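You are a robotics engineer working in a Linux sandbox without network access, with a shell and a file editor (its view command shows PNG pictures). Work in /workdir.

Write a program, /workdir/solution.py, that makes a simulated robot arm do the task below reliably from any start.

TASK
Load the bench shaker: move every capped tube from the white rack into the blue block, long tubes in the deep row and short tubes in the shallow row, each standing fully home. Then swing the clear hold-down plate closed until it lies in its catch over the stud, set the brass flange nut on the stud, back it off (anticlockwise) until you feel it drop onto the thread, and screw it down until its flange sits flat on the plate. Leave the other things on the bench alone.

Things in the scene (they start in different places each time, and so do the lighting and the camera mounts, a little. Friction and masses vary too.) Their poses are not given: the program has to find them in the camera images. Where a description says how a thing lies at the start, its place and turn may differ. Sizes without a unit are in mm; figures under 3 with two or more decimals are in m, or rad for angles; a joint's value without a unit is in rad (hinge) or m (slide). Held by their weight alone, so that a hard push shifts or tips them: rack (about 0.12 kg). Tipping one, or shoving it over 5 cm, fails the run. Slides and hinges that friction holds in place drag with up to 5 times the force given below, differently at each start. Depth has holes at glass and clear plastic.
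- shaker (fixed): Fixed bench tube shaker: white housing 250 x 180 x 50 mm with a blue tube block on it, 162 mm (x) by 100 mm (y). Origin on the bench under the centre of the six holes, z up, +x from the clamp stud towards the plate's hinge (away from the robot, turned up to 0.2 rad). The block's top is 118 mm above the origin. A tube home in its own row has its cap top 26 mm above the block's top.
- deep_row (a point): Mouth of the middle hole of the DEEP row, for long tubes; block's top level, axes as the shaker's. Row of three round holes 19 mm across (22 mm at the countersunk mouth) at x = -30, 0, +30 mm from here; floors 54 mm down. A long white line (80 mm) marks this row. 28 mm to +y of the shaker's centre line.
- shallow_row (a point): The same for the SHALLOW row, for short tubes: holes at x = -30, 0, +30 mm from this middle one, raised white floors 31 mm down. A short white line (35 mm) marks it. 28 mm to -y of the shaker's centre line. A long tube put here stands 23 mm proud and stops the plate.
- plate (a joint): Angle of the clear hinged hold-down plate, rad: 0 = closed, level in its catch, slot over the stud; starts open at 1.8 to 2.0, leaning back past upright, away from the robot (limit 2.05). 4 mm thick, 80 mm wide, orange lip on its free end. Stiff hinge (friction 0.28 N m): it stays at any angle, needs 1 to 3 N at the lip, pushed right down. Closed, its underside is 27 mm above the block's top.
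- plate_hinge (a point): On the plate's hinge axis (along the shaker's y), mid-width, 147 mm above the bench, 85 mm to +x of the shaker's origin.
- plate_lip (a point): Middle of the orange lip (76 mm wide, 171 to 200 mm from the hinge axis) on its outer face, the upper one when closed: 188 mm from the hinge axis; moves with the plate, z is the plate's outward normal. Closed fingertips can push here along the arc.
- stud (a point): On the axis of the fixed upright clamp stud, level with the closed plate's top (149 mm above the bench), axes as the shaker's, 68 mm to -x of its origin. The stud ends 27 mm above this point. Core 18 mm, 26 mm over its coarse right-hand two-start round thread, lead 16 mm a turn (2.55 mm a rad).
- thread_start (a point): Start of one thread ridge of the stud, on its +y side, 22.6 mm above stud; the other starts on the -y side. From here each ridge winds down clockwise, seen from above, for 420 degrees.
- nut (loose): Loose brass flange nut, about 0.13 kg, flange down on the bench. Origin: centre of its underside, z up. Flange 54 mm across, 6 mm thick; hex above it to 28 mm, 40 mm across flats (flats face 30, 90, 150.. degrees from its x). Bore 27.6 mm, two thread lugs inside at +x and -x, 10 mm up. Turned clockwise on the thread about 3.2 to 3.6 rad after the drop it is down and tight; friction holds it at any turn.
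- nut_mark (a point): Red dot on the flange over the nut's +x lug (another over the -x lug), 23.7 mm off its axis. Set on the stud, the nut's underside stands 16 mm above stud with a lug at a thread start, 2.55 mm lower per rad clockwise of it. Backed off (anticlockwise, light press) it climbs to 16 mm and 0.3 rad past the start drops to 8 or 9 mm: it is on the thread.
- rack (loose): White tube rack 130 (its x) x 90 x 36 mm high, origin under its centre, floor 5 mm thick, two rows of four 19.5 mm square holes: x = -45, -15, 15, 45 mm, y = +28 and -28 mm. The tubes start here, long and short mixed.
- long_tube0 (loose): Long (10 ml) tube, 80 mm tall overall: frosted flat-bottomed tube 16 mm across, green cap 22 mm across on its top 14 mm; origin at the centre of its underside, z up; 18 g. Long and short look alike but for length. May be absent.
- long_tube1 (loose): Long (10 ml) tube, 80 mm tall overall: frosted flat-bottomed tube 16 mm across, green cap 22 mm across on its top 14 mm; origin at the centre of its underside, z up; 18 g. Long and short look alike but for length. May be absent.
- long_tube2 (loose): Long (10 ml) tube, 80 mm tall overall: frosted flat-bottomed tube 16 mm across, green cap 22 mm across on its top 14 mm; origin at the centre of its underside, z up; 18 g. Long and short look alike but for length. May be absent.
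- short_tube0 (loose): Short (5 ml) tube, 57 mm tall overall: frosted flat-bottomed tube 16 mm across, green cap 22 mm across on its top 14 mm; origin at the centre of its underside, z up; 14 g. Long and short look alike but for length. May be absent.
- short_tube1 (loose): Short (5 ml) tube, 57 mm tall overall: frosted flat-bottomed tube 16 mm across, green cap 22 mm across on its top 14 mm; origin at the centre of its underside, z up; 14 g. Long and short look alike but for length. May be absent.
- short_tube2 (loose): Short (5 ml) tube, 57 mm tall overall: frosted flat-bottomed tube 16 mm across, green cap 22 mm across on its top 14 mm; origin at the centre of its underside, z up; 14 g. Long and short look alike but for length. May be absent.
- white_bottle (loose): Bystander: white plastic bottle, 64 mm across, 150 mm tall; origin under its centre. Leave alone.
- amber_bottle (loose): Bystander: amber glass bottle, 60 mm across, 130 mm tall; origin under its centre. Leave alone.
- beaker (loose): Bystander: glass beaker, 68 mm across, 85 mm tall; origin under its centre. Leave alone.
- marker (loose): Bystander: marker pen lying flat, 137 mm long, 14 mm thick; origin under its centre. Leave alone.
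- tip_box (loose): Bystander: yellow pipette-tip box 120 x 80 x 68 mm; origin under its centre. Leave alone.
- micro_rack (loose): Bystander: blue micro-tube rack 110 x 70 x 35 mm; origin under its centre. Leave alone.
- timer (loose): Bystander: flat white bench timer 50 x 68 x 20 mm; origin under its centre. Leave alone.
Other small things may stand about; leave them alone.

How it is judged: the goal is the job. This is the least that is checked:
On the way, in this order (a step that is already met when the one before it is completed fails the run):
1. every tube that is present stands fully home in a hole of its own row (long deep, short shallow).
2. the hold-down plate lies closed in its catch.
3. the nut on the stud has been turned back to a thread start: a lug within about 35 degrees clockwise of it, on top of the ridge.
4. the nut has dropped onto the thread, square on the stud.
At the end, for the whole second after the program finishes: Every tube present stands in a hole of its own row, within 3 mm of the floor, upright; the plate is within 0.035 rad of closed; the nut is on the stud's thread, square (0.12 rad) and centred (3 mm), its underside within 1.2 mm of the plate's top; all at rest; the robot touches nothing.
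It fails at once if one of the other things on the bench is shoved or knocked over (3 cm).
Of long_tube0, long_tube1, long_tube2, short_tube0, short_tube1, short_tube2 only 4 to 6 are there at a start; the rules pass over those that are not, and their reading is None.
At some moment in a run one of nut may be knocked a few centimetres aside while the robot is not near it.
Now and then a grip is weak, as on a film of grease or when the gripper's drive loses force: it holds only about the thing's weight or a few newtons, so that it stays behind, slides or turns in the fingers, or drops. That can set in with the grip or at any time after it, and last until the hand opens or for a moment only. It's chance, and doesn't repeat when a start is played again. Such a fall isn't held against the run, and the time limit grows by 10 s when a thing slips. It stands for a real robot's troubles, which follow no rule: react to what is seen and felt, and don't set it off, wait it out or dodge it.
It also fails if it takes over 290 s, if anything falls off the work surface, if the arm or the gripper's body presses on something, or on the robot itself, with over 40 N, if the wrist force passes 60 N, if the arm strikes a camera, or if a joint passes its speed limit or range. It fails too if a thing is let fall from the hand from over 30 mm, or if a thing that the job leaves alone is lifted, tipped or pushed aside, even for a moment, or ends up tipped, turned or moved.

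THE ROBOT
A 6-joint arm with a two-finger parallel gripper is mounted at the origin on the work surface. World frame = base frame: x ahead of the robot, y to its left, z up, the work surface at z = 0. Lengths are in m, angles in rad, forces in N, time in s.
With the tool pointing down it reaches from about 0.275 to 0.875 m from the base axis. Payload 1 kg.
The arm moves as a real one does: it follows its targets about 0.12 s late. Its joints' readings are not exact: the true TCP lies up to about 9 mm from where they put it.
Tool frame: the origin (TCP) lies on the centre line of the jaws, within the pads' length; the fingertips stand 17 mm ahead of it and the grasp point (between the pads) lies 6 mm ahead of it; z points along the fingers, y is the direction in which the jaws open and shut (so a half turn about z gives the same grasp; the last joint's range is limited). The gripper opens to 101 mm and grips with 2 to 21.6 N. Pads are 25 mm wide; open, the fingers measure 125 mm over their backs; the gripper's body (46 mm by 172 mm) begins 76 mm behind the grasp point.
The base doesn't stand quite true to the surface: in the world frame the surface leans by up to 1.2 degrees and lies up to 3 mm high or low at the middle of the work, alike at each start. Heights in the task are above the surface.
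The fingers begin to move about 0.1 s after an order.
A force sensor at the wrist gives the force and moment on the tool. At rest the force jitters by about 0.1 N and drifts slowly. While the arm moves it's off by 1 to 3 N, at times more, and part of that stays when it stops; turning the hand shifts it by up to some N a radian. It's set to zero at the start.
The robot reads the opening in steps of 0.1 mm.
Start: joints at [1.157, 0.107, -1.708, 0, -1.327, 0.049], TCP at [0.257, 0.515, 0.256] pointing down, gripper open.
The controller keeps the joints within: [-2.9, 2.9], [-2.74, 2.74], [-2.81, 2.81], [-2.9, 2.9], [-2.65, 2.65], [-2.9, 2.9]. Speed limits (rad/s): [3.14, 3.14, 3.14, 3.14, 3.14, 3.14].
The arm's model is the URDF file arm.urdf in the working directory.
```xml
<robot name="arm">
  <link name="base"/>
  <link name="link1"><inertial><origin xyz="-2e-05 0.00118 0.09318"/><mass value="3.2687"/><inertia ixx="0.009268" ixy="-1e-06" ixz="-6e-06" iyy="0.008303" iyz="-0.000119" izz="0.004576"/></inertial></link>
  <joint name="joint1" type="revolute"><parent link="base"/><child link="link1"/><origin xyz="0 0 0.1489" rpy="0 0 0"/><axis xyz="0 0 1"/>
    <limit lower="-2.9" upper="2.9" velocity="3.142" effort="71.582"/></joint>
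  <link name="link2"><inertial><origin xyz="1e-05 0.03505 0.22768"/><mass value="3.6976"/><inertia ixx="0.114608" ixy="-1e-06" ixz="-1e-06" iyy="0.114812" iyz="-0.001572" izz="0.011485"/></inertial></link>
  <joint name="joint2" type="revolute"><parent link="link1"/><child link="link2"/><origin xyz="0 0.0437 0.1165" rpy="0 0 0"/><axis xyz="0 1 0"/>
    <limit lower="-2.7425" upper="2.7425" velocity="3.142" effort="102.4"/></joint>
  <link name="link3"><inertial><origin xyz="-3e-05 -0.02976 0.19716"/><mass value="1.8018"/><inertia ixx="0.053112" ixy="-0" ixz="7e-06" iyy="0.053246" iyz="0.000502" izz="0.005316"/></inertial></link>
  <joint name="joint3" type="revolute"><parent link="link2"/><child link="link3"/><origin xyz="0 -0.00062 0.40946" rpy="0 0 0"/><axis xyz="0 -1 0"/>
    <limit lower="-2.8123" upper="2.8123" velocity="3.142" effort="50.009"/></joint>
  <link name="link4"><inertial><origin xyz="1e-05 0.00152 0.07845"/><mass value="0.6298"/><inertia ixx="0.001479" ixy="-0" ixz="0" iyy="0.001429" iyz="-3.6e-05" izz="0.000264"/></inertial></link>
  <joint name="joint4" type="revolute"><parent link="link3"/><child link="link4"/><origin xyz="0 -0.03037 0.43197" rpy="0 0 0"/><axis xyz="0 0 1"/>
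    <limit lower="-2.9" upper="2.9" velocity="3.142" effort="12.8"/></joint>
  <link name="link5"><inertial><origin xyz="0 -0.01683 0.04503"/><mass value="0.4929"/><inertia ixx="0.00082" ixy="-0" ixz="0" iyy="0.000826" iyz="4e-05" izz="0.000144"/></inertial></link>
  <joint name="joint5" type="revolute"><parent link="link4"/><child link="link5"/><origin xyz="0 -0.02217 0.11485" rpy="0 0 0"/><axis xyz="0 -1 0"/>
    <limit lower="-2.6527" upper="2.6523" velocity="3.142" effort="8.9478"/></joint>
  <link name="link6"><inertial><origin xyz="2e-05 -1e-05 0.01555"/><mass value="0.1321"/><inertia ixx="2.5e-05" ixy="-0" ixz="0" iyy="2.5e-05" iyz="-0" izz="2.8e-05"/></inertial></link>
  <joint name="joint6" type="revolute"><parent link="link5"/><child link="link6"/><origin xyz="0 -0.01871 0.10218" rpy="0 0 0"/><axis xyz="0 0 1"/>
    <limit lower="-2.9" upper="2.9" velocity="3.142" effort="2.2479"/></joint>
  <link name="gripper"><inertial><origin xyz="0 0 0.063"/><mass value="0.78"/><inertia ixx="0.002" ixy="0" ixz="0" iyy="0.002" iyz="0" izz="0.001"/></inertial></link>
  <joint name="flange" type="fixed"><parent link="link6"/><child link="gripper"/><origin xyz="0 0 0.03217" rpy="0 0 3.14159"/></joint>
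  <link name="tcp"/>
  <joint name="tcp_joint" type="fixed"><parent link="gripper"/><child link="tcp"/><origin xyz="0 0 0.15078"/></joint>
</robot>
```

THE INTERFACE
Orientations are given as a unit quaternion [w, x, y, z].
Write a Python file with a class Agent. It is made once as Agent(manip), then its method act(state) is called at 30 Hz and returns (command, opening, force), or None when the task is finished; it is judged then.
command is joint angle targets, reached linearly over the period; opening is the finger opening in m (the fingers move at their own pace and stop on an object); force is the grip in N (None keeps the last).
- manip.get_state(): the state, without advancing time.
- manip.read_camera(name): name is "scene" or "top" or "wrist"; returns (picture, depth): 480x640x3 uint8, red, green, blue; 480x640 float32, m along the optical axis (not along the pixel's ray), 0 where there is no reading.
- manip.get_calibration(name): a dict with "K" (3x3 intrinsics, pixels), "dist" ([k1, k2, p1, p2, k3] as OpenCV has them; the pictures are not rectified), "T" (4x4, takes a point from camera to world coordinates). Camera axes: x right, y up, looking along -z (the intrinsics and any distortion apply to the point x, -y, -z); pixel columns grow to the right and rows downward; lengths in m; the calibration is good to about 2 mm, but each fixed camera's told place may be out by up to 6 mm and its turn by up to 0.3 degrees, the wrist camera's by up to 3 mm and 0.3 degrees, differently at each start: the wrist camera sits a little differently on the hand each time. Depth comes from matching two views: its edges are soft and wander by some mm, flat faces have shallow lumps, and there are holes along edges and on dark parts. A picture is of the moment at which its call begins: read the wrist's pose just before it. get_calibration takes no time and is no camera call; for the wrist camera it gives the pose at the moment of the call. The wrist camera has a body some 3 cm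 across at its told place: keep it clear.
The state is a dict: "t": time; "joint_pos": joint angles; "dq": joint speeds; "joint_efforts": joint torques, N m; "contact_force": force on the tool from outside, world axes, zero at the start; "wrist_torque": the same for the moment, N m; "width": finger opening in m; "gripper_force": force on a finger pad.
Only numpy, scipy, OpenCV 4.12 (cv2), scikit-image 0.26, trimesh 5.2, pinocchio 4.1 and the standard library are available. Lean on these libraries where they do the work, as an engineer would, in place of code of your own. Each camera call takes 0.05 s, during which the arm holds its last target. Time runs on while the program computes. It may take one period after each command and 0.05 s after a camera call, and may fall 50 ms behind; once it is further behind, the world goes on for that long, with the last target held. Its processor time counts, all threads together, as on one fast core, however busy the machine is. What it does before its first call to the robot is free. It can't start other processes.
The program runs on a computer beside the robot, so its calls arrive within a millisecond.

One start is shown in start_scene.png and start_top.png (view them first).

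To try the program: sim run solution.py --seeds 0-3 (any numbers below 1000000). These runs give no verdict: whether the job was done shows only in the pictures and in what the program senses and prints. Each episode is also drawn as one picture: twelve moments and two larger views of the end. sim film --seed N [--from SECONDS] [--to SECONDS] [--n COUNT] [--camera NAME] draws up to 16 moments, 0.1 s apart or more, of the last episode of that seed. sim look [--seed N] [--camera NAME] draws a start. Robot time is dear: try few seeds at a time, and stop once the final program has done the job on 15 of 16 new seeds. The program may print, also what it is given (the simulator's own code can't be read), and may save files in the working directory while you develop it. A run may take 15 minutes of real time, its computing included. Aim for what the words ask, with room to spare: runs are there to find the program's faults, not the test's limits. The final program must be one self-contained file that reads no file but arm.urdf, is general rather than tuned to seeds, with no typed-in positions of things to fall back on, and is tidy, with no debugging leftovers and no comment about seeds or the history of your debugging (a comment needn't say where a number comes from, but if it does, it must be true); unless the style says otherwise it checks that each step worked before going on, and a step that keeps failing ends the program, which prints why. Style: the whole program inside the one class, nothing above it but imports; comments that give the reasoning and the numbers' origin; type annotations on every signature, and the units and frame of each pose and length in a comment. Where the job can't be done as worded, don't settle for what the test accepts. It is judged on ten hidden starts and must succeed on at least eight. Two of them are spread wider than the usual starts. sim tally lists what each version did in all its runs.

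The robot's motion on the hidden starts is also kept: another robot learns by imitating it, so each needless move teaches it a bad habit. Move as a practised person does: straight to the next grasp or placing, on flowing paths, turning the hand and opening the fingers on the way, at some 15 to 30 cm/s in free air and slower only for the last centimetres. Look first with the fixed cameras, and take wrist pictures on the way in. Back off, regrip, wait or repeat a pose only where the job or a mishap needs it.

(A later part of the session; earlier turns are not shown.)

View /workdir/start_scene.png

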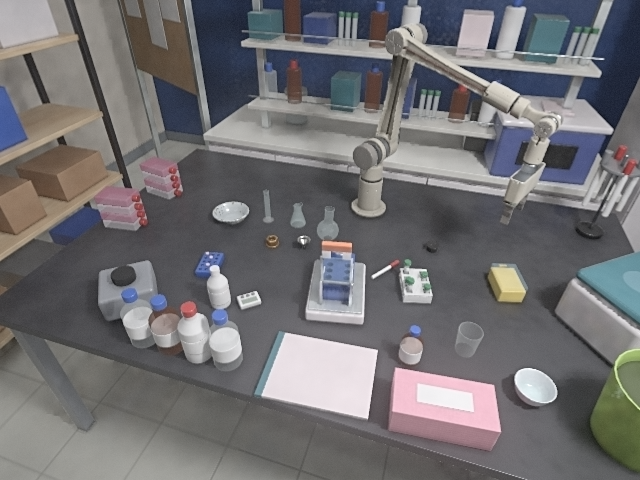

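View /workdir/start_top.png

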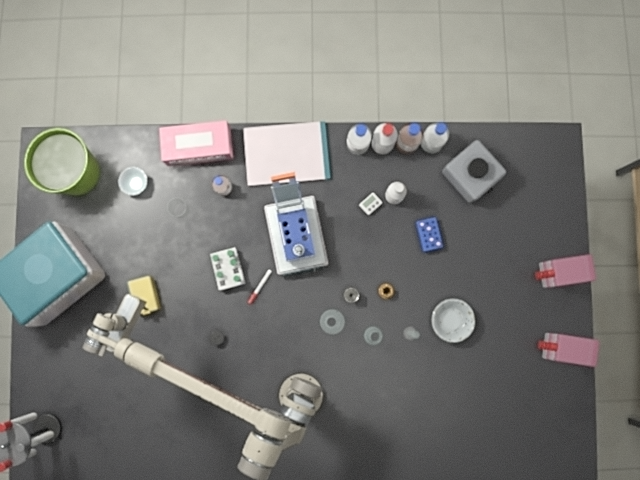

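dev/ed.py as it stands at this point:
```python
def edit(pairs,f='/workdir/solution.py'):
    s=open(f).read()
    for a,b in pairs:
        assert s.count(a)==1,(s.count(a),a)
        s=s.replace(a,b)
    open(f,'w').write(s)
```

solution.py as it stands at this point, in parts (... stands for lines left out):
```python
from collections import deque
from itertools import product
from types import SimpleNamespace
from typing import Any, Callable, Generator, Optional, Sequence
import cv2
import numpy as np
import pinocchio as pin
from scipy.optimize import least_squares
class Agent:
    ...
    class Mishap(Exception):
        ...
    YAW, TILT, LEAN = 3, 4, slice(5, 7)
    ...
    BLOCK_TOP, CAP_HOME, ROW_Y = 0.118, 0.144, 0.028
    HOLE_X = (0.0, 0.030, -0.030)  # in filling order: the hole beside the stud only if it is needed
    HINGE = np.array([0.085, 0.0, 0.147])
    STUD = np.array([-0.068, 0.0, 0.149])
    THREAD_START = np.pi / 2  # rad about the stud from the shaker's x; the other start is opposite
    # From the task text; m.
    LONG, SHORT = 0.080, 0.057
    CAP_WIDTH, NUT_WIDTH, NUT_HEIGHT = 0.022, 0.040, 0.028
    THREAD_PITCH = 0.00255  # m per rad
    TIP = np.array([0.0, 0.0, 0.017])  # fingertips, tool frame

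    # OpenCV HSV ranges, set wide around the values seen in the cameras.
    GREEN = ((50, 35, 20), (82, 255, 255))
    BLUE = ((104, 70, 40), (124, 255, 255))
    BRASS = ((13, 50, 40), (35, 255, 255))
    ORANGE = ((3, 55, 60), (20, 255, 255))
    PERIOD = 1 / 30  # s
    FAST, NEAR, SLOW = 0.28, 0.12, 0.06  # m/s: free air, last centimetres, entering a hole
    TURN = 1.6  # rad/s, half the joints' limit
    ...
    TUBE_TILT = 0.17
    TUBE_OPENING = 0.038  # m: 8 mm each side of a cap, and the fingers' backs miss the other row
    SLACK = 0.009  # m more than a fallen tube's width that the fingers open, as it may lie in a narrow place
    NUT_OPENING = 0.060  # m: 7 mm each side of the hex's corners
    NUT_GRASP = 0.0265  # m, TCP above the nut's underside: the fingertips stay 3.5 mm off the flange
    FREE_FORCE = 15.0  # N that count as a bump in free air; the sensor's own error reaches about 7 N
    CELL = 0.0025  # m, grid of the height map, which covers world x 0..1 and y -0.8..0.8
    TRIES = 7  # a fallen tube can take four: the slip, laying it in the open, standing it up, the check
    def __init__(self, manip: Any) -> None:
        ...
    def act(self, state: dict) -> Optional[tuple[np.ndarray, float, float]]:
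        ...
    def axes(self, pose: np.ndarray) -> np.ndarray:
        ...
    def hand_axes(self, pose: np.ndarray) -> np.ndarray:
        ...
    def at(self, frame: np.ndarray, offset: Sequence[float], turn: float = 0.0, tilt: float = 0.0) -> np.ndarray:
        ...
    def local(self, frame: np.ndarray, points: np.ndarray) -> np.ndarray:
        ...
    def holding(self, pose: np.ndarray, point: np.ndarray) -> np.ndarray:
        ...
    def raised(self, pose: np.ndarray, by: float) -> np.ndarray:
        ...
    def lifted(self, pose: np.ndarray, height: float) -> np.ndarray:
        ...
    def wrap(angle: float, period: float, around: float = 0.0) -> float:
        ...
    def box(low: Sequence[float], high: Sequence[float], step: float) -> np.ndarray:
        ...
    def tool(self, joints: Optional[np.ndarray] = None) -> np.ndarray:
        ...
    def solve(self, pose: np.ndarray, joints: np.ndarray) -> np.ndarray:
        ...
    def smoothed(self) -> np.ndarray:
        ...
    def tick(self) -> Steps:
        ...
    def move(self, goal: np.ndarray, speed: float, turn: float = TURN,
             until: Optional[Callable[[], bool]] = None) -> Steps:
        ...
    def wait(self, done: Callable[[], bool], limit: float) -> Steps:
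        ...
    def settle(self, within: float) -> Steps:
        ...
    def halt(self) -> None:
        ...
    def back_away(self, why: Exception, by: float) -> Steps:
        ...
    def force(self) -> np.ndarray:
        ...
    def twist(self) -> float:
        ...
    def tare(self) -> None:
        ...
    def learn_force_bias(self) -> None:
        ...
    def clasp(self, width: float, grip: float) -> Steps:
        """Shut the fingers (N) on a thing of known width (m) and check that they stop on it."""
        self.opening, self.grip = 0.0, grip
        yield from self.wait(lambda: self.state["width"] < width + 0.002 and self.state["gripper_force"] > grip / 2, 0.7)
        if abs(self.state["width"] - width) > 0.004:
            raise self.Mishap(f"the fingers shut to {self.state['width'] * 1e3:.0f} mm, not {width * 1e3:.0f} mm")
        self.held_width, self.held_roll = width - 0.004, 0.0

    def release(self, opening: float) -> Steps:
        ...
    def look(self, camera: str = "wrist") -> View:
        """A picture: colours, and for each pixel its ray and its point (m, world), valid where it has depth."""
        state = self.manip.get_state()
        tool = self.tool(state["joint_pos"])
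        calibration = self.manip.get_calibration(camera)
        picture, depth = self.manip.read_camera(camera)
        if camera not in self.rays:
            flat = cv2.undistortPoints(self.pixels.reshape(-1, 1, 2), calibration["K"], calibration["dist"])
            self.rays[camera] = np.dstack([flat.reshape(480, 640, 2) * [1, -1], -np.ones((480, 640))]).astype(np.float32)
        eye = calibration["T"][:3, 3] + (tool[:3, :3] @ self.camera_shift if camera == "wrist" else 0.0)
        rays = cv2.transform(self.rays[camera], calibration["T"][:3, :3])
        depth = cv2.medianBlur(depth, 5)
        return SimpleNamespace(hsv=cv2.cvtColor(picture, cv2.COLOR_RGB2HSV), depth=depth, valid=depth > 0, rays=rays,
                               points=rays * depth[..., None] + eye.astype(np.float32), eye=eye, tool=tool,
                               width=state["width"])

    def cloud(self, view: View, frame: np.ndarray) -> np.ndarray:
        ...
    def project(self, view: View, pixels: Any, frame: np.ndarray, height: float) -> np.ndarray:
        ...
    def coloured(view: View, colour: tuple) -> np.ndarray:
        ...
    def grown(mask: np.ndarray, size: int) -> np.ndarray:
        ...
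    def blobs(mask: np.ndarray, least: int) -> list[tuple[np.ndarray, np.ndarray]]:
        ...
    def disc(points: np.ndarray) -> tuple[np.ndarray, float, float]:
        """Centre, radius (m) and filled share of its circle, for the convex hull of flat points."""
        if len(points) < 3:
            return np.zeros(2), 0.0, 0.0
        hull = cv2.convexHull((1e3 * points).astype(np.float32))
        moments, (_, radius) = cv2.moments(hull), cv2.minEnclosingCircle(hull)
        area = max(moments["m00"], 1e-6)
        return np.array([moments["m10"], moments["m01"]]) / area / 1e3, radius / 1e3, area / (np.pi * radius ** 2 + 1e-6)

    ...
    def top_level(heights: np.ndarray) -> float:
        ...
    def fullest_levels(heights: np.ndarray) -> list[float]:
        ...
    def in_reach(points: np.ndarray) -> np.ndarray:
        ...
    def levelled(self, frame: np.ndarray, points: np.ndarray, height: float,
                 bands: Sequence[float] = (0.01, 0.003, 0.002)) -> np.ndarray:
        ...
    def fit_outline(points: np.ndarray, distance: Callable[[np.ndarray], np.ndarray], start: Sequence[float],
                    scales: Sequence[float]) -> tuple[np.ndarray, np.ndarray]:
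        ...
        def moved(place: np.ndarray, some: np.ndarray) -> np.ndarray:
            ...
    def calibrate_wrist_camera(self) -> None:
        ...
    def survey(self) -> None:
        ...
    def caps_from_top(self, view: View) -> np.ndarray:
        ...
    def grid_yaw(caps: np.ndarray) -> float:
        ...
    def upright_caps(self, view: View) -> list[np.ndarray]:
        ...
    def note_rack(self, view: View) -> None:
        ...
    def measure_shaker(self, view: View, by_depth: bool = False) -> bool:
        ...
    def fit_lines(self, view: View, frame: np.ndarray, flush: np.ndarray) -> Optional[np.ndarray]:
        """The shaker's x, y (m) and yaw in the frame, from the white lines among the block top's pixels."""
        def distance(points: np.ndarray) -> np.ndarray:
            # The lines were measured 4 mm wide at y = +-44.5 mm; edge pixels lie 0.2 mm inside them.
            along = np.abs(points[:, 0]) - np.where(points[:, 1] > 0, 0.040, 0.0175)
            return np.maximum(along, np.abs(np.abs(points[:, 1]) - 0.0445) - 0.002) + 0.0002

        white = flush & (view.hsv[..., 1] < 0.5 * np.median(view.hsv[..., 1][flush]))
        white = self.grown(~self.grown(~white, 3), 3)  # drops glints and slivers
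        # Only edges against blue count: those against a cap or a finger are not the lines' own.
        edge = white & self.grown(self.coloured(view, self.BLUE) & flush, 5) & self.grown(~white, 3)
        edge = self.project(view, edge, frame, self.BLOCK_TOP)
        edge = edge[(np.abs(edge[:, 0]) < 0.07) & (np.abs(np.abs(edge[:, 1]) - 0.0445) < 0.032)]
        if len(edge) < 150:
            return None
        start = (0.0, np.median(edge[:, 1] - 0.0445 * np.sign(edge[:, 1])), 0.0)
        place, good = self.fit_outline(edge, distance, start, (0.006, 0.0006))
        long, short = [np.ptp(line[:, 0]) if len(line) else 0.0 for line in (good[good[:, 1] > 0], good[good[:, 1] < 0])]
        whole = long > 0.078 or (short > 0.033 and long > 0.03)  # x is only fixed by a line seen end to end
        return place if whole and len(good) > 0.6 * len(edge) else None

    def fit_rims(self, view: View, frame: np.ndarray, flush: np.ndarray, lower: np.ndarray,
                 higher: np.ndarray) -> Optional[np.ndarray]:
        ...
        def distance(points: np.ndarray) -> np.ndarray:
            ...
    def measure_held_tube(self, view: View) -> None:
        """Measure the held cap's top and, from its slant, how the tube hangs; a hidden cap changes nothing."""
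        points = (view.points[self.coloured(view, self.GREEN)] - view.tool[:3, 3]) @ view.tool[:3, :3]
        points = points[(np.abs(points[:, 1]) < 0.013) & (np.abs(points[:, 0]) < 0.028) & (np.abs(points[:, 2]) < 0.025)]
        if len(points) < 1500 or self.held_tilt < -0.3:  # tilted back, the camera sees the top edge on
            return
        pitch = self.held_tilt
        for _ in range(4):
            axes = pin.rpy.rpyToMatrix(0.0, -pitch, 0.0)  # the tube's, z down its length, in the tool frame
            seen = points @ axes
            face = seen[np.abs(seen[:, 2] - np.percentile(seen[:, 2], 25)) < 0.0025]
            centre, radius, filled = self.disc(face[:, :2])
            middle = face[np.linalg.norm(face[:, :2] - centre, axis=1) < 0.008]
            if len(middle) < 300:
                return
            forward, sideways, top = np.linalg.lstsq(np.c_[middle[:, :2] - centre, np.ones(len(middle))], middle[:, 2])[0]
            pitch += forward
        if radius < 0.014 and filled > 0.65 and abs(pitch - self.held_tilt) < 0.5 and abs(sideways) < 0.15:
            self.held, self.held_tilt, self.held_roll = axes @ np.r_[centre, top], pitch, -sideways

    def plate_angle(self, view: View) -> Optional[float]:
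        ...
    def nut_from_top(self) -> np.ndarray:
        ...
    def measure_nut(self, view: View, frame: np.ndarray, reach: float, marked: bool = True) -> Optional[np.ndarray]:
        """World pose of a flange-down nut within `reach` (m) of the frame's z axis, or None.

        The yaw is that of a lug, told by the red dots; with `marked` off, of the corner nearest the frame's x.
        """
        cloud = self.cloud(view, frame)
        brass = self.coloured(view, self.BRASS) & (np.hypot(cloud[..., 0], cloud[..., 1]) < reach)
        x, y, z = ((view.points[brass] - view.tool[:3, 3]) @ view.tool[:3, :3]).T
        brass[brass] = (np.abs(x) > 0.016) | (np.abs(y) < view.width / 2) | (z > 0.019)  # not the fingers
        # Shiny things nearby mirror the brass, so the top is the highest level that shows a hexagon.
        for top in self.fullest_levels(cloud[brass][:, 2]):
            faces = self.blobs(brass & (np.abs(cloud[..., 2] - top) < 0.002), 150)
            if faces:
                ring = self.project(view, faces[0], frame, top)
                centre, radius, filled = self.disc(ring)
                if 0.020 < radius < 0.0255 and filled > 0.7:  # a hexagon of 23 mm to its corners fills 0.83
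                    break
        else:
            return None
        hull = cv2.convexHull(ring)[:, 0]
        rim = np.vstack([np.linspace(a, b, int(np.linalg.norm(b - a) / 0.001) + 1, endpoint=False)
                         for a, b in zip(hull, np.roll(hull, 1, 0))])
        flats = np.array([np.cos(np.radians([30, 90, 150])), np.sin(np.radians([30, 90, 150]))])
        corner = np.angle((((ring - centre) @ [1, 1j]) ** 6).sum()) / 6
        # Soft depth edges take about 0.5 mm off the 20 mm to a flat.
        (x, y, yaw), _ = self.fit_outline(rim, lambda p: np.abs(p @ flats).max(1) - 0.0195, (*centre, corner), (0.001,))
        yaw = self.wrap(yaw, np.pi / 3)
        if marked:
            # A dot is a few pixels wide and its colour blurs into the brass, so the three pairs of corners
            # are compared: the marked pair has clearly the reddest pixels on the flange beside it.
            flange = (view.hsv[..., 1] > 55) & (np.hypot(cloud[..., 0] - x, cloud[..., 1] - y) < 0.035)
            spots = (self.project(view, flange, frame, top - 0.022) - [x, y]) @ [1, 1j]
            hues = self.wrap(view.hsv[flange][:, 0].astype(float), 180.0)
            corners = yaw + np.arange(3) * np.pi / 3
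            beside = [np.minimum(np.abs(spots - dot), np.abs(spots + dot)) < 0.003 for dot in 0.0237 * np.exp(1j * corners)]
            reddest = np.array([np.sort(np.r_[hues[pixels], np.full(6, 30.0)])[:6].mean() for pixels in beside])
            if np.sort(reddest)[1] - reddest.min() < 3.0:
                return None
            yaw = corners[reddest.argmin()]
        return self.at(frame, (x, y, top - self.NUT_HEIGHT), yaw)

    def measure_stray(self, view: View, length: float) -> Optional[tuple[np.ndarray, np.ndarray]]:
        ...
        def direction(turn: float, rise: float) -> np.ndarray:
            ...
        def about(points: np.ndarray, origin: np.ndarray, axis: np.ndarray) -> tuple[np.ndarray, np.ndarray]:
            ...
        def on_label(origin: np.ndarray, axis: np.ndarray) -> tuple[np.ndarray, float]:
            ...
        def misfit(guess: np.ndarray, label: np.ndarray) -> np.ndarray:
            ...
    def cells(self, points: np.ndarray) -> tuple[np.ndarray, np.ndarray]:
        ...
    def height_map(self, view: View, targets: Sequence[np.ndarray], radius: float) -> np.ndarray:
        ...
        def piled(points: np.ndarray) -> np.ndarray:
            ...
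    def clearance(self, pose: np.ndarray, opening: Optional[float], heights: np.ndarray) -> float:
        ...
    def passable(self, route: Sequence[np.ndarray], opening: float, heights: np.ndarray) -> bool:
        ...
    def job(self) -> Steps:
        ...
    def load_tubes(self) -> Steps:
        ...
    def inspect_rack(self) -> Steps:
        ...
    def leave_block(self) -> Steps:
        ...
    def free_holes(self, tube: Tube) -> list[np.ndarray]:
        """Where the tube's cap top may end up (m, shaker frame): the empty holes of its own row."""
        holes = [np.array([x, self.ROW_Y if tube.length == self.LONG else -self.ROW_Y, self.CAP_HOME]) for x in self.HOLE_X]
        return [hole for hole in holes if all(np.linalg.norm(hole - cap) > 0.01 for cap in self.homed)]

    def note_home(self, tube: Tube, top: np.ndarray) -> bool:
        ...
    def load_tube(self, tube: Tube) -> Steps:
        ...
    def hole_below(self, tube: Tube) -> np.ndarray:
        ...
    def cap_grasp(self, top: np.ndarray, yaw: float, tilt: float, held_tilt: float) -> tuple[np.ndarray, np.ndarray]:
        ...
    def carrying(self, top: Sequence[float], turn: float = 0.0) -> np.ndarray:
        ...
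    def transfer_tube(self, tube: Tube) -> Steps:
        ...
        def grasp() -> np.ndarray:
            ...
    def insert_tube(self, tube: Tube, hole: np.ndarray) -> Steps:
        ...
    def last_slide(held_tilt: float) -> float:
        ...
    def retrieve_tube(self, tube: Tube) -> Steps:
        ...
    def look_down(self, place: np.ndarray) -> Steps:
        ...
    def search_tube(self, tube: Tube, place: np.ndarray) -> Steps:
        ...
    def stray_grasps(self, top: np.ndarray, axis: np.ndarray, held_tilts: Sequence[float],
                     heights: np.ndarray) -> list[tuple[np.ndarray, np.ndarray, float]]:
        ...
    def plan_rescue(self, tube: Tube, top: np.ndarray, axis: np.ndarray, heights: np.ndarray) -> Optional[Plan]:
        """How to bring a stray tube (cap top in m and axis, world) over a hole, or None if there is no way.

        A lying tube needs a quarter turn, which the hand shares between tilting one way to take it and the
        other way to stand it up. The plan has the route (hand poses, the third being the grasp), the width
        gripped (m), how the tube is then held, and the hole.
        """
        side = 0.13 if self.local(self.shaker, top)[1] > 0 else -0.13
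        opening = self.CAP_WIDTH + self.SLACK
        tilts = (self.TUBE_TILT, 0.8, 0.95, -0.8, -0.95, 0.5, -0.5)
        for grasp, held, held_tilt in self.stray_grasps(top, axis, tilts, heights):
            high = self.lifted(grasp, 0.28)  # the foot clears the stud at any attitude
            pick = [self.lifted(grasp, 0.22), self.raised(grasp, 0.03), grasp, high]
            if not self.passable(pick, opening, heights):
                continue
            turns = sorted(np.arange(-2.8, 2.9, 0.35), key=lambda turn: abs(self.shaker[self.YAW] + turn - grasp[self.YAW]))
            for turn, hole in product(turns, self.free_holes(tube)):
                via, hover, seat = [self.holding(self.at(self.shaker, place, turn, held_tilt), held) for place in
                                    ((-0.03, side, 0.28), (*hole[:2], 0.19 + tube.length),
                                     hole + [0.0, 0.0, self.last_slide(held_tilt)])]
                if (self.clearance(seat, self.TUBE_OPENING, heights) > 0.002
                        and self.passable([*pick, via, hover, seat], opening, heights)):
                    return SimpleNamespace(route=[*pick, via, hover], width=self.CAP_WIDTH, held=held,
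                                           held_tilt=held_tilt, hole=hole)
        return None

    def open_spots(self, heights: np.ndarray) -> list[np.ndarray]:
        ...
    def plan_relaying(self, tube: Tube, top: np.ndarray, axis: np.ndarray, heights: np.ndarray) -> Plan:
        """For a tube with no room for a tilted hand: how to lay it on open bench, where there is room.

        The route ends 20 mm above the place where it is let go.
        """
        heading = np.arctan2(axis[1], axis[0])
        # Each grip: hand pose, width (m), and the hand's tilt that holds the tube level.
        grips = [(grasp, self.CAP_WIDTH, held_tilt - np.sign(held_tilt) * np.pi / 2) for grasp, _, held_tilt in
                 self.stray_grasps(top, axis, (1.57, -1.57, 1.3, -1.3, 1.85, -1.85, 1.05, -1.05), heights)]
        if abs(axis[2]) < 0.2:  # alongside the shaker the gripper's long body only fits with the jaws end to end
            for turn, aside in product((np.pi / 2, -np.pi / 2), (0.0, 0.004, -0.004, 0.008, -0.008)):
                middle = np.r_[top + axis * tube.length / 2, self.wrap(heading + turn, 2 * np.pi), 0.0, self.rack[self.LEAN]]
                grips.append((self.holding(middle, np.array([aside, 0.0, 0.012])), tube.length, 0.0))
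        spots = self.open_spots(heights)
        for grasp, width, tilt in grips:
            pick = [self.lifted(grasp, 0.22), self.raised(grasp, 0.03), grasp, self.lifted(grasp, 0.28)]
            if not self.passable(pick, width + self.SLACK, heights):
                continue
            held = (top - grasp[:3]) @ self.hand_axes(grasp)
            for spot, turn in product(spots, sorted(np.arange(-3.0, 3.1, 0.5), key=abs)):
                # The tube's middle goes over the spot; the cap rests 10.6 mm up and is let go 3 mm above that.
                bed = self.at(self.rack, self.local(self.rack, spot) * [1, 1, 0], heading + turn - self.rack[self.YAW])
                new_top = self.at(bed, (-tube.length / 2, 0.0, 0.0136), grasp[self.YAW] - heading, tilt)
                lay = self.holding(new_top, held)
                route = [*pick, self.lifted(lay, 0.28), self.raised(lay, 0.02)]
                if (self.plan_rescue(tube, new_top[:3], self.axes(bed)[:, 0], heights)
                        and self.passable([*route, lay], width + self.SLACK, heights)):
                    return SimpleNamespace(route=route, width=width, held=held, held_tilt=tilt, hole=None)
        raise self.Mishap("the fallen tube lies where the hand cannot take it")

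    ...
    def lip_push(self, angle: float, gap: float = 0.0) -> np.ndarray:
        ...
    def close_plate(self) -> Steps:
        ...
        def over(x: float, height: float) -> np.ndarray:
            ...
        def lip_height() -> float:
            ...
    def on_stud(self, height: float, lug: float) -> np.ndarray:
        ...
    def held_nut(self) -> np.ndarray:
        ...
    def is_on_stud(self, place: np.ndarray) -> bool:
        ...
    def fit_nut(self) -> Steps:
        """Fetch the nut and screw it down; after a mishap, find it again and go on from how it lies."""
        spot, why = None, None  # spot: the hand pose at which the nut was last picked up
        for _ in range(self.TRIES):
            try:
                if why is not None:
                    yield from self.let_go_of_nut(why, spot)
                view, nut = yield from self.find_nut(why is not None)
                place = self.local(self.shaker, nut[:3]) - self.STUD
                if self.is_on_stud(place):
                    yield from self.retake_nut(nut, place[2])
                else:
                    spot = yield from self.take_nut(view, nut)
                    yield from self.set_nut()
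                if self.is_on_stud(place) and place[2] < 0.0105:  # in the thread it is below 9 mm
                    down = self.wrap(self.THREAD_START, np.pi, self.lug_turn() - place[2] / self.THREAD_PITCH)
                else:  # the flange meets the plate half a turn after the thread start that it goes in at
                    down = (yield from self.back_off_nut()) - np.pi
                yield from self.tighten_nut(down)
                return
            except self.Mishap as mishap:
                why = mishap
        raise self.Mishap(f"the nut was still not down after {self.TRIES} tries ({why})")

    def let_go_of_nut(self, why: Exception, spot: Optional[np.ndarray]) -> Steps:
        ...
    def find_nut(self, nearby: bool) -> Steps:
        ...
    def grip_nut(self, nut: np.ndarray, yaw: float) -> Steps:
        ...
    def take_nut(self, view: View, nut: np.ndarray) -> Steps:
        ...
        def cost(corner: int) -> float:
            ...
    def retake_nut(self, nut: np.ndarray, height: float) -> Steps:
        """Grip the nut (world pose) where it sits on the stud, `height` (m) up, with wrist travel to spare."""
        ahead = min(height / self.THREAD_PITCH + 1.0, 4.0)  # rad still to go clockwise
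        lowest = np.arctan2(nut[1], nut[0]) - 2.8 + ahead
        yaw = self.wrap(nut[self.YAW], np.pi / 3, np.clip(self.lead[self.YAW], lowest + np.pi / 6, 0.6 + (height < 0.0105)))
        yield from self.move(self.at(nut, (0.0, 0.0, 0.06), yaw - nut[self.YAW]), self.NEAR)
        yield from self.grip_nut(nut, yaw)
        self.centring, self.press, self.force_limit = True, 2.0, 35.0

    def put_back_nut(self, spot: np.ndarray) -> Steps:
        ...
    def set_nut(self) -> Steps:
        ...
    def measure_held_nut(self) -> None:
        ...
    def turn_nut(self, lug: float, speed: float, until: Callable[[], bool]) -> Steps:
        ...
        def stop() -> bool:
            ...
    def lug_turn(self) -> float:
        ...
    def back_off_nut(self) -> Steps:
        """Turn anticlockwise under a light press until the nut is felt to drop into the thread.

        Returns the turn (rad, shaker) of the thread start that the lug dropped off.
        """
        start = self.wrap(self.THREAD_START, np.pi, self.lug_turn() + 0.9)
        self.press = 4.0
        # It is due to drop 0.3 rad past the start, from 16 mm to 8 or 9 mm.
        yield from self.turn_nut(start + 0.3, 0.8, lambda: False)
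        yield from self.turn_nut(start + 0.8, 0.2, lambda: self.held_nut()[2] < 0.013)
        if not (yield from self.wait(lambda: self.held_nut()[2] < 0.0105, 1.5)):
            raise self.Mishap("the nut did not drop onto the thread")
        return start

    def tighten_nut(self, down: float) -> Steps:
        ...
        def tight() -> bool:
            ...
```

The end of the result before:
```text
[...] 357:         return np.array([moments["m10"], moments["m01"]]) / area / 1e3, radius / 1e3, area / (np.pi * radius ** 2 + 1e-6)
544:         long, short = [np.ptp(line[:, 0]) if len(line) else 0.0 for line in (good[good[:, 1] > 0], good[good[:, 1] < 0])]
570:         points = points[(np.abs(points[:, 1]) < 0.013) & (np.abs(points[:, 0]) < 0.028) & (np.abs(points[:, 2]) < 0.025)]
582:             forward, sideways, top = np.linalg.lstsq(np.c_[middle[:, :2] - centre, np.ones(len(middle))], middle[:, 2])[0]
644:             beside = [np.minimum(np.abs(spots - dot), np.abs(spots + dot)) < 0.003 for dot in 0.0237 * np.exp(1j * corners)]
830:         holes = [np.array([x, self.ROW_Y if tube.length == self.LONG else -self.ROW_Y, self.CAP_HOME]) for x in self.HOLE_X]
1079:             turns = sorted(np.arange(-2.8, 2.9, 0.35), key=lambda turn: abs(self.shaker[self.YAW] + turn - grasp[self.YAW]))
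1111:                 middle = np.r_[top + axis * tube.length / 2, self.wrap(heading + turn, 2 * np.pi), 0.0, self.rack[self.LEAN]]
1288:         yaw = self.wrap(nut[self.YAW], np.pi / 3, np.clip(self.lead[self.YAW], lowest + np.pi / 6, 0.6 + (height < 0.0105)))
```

```bash
cd /workdir/dev; cat > e10.py <<'E'
from ed import edit
edit([
('''        yield from self.wait(lambda: self.state["width"] < width + 0.002 and self.state["gripper_force"] > grip / 2, 0.7)
''','''        yield from self.wait(lambda: self.state["width"] < width + 0.002
                             and self.state["gripper_force"] > grip / 2, 0.7)
'''),
('''            self.rays[camera] = np.dstack([flat.reshape(480, 640, 2) * [1, -1], -np.ones((480, 640))]).astype(np.float32)
''','''            flat = flat.reshape(480, 640, 2) * [1, -1]
            self.rays[camera] = np.dstack([flat, -np.ones((480, 640))]).astype(np.float32)
'''),
('''        return np.array([moments["m10"], moments["m01"]]) / area / 1e3, radius / 1e3, area / (np.pi * radius ** 2 + 1e-6)
''','''        centre = np.array([moments["m10"], moments["m01"]]) / area
        return centre / 1e3, radius / 1e3, area / (np.pi * radius ** 2 + 1e-6)
'''),
('''        long, short = [np.ptp(line[:, 0]) if len(line) else 0.0 for line in (good[good[:, 1] > 0], good[good[:, 1] < 0])]
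''','''        lines = good[good[:, 1] > 0, 0], good[good[:, 1] < 0, 0]
        long, short = [np.ptp(line) if len(line) else 0.0 for line in lines]
'''),
('''        points = points[(np.abs(points[:, 1]) < 0.013) & (np.abs(points[:, 0]) < 0.028) & (np.abs(points[:, 2]) < 0.025)]
''','''        points = points[(np.abs(points) < [0.028, 0.013, 0.025]).all(1)]  # between the pads
'''),
('''            forward, sideways, top = np.linalg.lstsq(np.c_[middle[:, :2] - centre, np.ones(len(middle))], middle[:, 2])[0]
''','''            terms = np.c_[middle[:, :2] - centre, np.ones(len(middle))]
            forward, sideways, top = np.linalg.lstsq(terms, middle[:, 2])[0]
'''),
('''            beside = [np.minimum(np.abs(spots - dot), np.abs(spots + dot)) < 0.003 for dot in 0.0237 * np.exp(1j * corners)]
''','''            dots = 0.0237 * np.exp(1j * corners)
            beside = [np.minimum(np.abs(spots - dot), np.abs(spots + dot)) < 0.003 for dot in dots]
'''),
('''        holes = [np.array([x, self.ROW_Y if tube.length == self.LONG else -self.ROW_Y, self.CAP_HOME]) for x in self.HOLE_X]
''','''        row = self.ROW_Y if tube.length == self.LONG else -self.ROW_Y
        holes = [np.array([x, row, self.CAP_HOME]) for x in self.HOLE_X]
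'''),
('''            turns = sorted(np.arange(-2.8, 2.9, 0.35), key=lambda turn: abs(self.shaker[self.YAW] + turn - grasp[self.YAW]))
''','''            taken = grasp[self.YAW] - self.shaker[self.YAW]
            turns = sorted(np.arange(-2.8, 2.9, 0.35), key=lambda turn: abs(turn - taken))
'''),
('''                middle = np.r_[top + axis * tube.length / 2, self.wrap(heading + turn, 2 * np.pi), 0.0, self.rack[self.LEAN]]
''','''                yaw = self.wrap(heading + turn, 2 * np.pi)
                middle = np.r_[top + axis * tube.length / 2, yaw, 0.0, self.rack[self.LEAN]]
'''),
('''        yaw = self.wrap(nut[self.YAW], np.pi / 3, np.clip(self.lead[self.YAW], lowest + np.pi / 6, 0.6 + (height < 0.0105)))
''','''        highest = 1.6 if height < self.THREADED else 0.6  # on the ridges it has yet to be turned back
        yaw = self.wrap(nut[self.YAW], np.pi / 3, np.clip(self.lead[self.YAW], lowest + np.pi / 6, highest))
'''),
('''    TIP = np.array(''','''    THREADED = 0.0105  # m above the plate: the nut's underside is below 9 mm in the thread, above 11 mm on the ridges
    TIP = np.array('''),
('''place[2] < 0.0105:  # in the thread it is below 9 mm''','''place[2] < self.THREADED:'''),
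('''self.held_nut()[2] < 0.0105, 1.5''','''self.held_nut()[2] < self.THREADED, 1.5'''),
])
E
python3 e10.py; cd ..; awk 'length>120{print NR": "$0}' solution.py; rm data/pics_14* data/run_14*; python3 dev/mk.py; sim run dev/run.py --seeds 10-15; sim tally | tail -2
```

```text
seed 10: ran (45.29 s, 0.07 s of it while the program computed)
  peaks (forces smoothed over 0.04 s; joint_speed as a share of its limit): {'wrist_N': 7.56, 'joint_speed': 0.64}
  printed:
    ID 966609756
    Done at 43.9 s: 4 tubes home, plate closed, nut down.
    END 43.9 4 max twist 0.13
seed 11: ran (49.32 s, 0.08 s of it while the program computed)
  peaks (forces smoothed over 0.04 s; joint_speed as a share of its limit): {'wrist_N': 6.28, 'joint_speed': 0.51}
  printed:
    ID 966805326
    Done at 47.9 s: 5 tubes home, plate closed, nut down.
    END 47.9 5 max twist 0.12
seed 12: ran (59.17 s)
  peaks (forces smoothed over 0.04 s; joint_speed as a share of its limit): {'wrist_N': 9.95, 'joint_speed': 0.63}
  printed:
    ID 968056952
    At 30.4 s the thing slipped out of the fingers; trying again.
    At 44.9 s the thing slipped out of the fingers; trying again.
    Done at 57.8 s: 5 tubes home, plate closed, nut down.
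    END 57.8 5 max twist 0.12
seed 13: ran (50.75 s, 0.08 s of it while the program computed)
  peaks (forces smoothed over 0.04 s; joint_speed as a share of its limit): {'wrist_N': 28.14, 'joint_speed': 0.42}
  printed:
    ID 967135309
    Done at 49.3 s: 5 tubes home, plate closed, nut down.
    END 49.3 5 max twist 0.15
seed 14: ran (53.42 s)
  peaks (forces smoothed over 0.04 s; joint_speed as a share of its limit): {'wrist_N': 10.35, 'joint_speed': 0.67}
  printed:
    ID 121831695
    Done at 52.1 s: 6 tubes home, plate closed, nut down.
    END 52.1 6 max twist 0.11
seed 15: ran (48.23 s)
  peaks (forces smoothed over 0.04 s; joint_speed as a share of its limit): {'wrist_N': 8.1, 'joint_speed': 0.67}
  printed:
    ID 138061480
    Done at 46.9 s: 5 tubes home, plate closed, nut down.
    END 46.9 5 max twist 0.12
seed 10 drawn, picture: /workdir/pics/film_36_10.png
seed 11 drawn, picture: /workdir/pics/film_36_11.png
seed 12 drawn, picture: /workdir/pics/film_36_12.png
seed 13 drawn, picture: /workdir/pics/film_36_13.png
seed 14 drawn, picture: /workdir/pics/film_36_14.png
seed 15 drawn, picture: /workdir/pics/film_36_15.png
6 run
version 10, dev/run.py: 6 runs, on seeds 10-15; peak wrist force 28 N, highest fall 0 mm, largest shift of a thing to be left alone 3 mm
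The program as it stands hasn't run.
```

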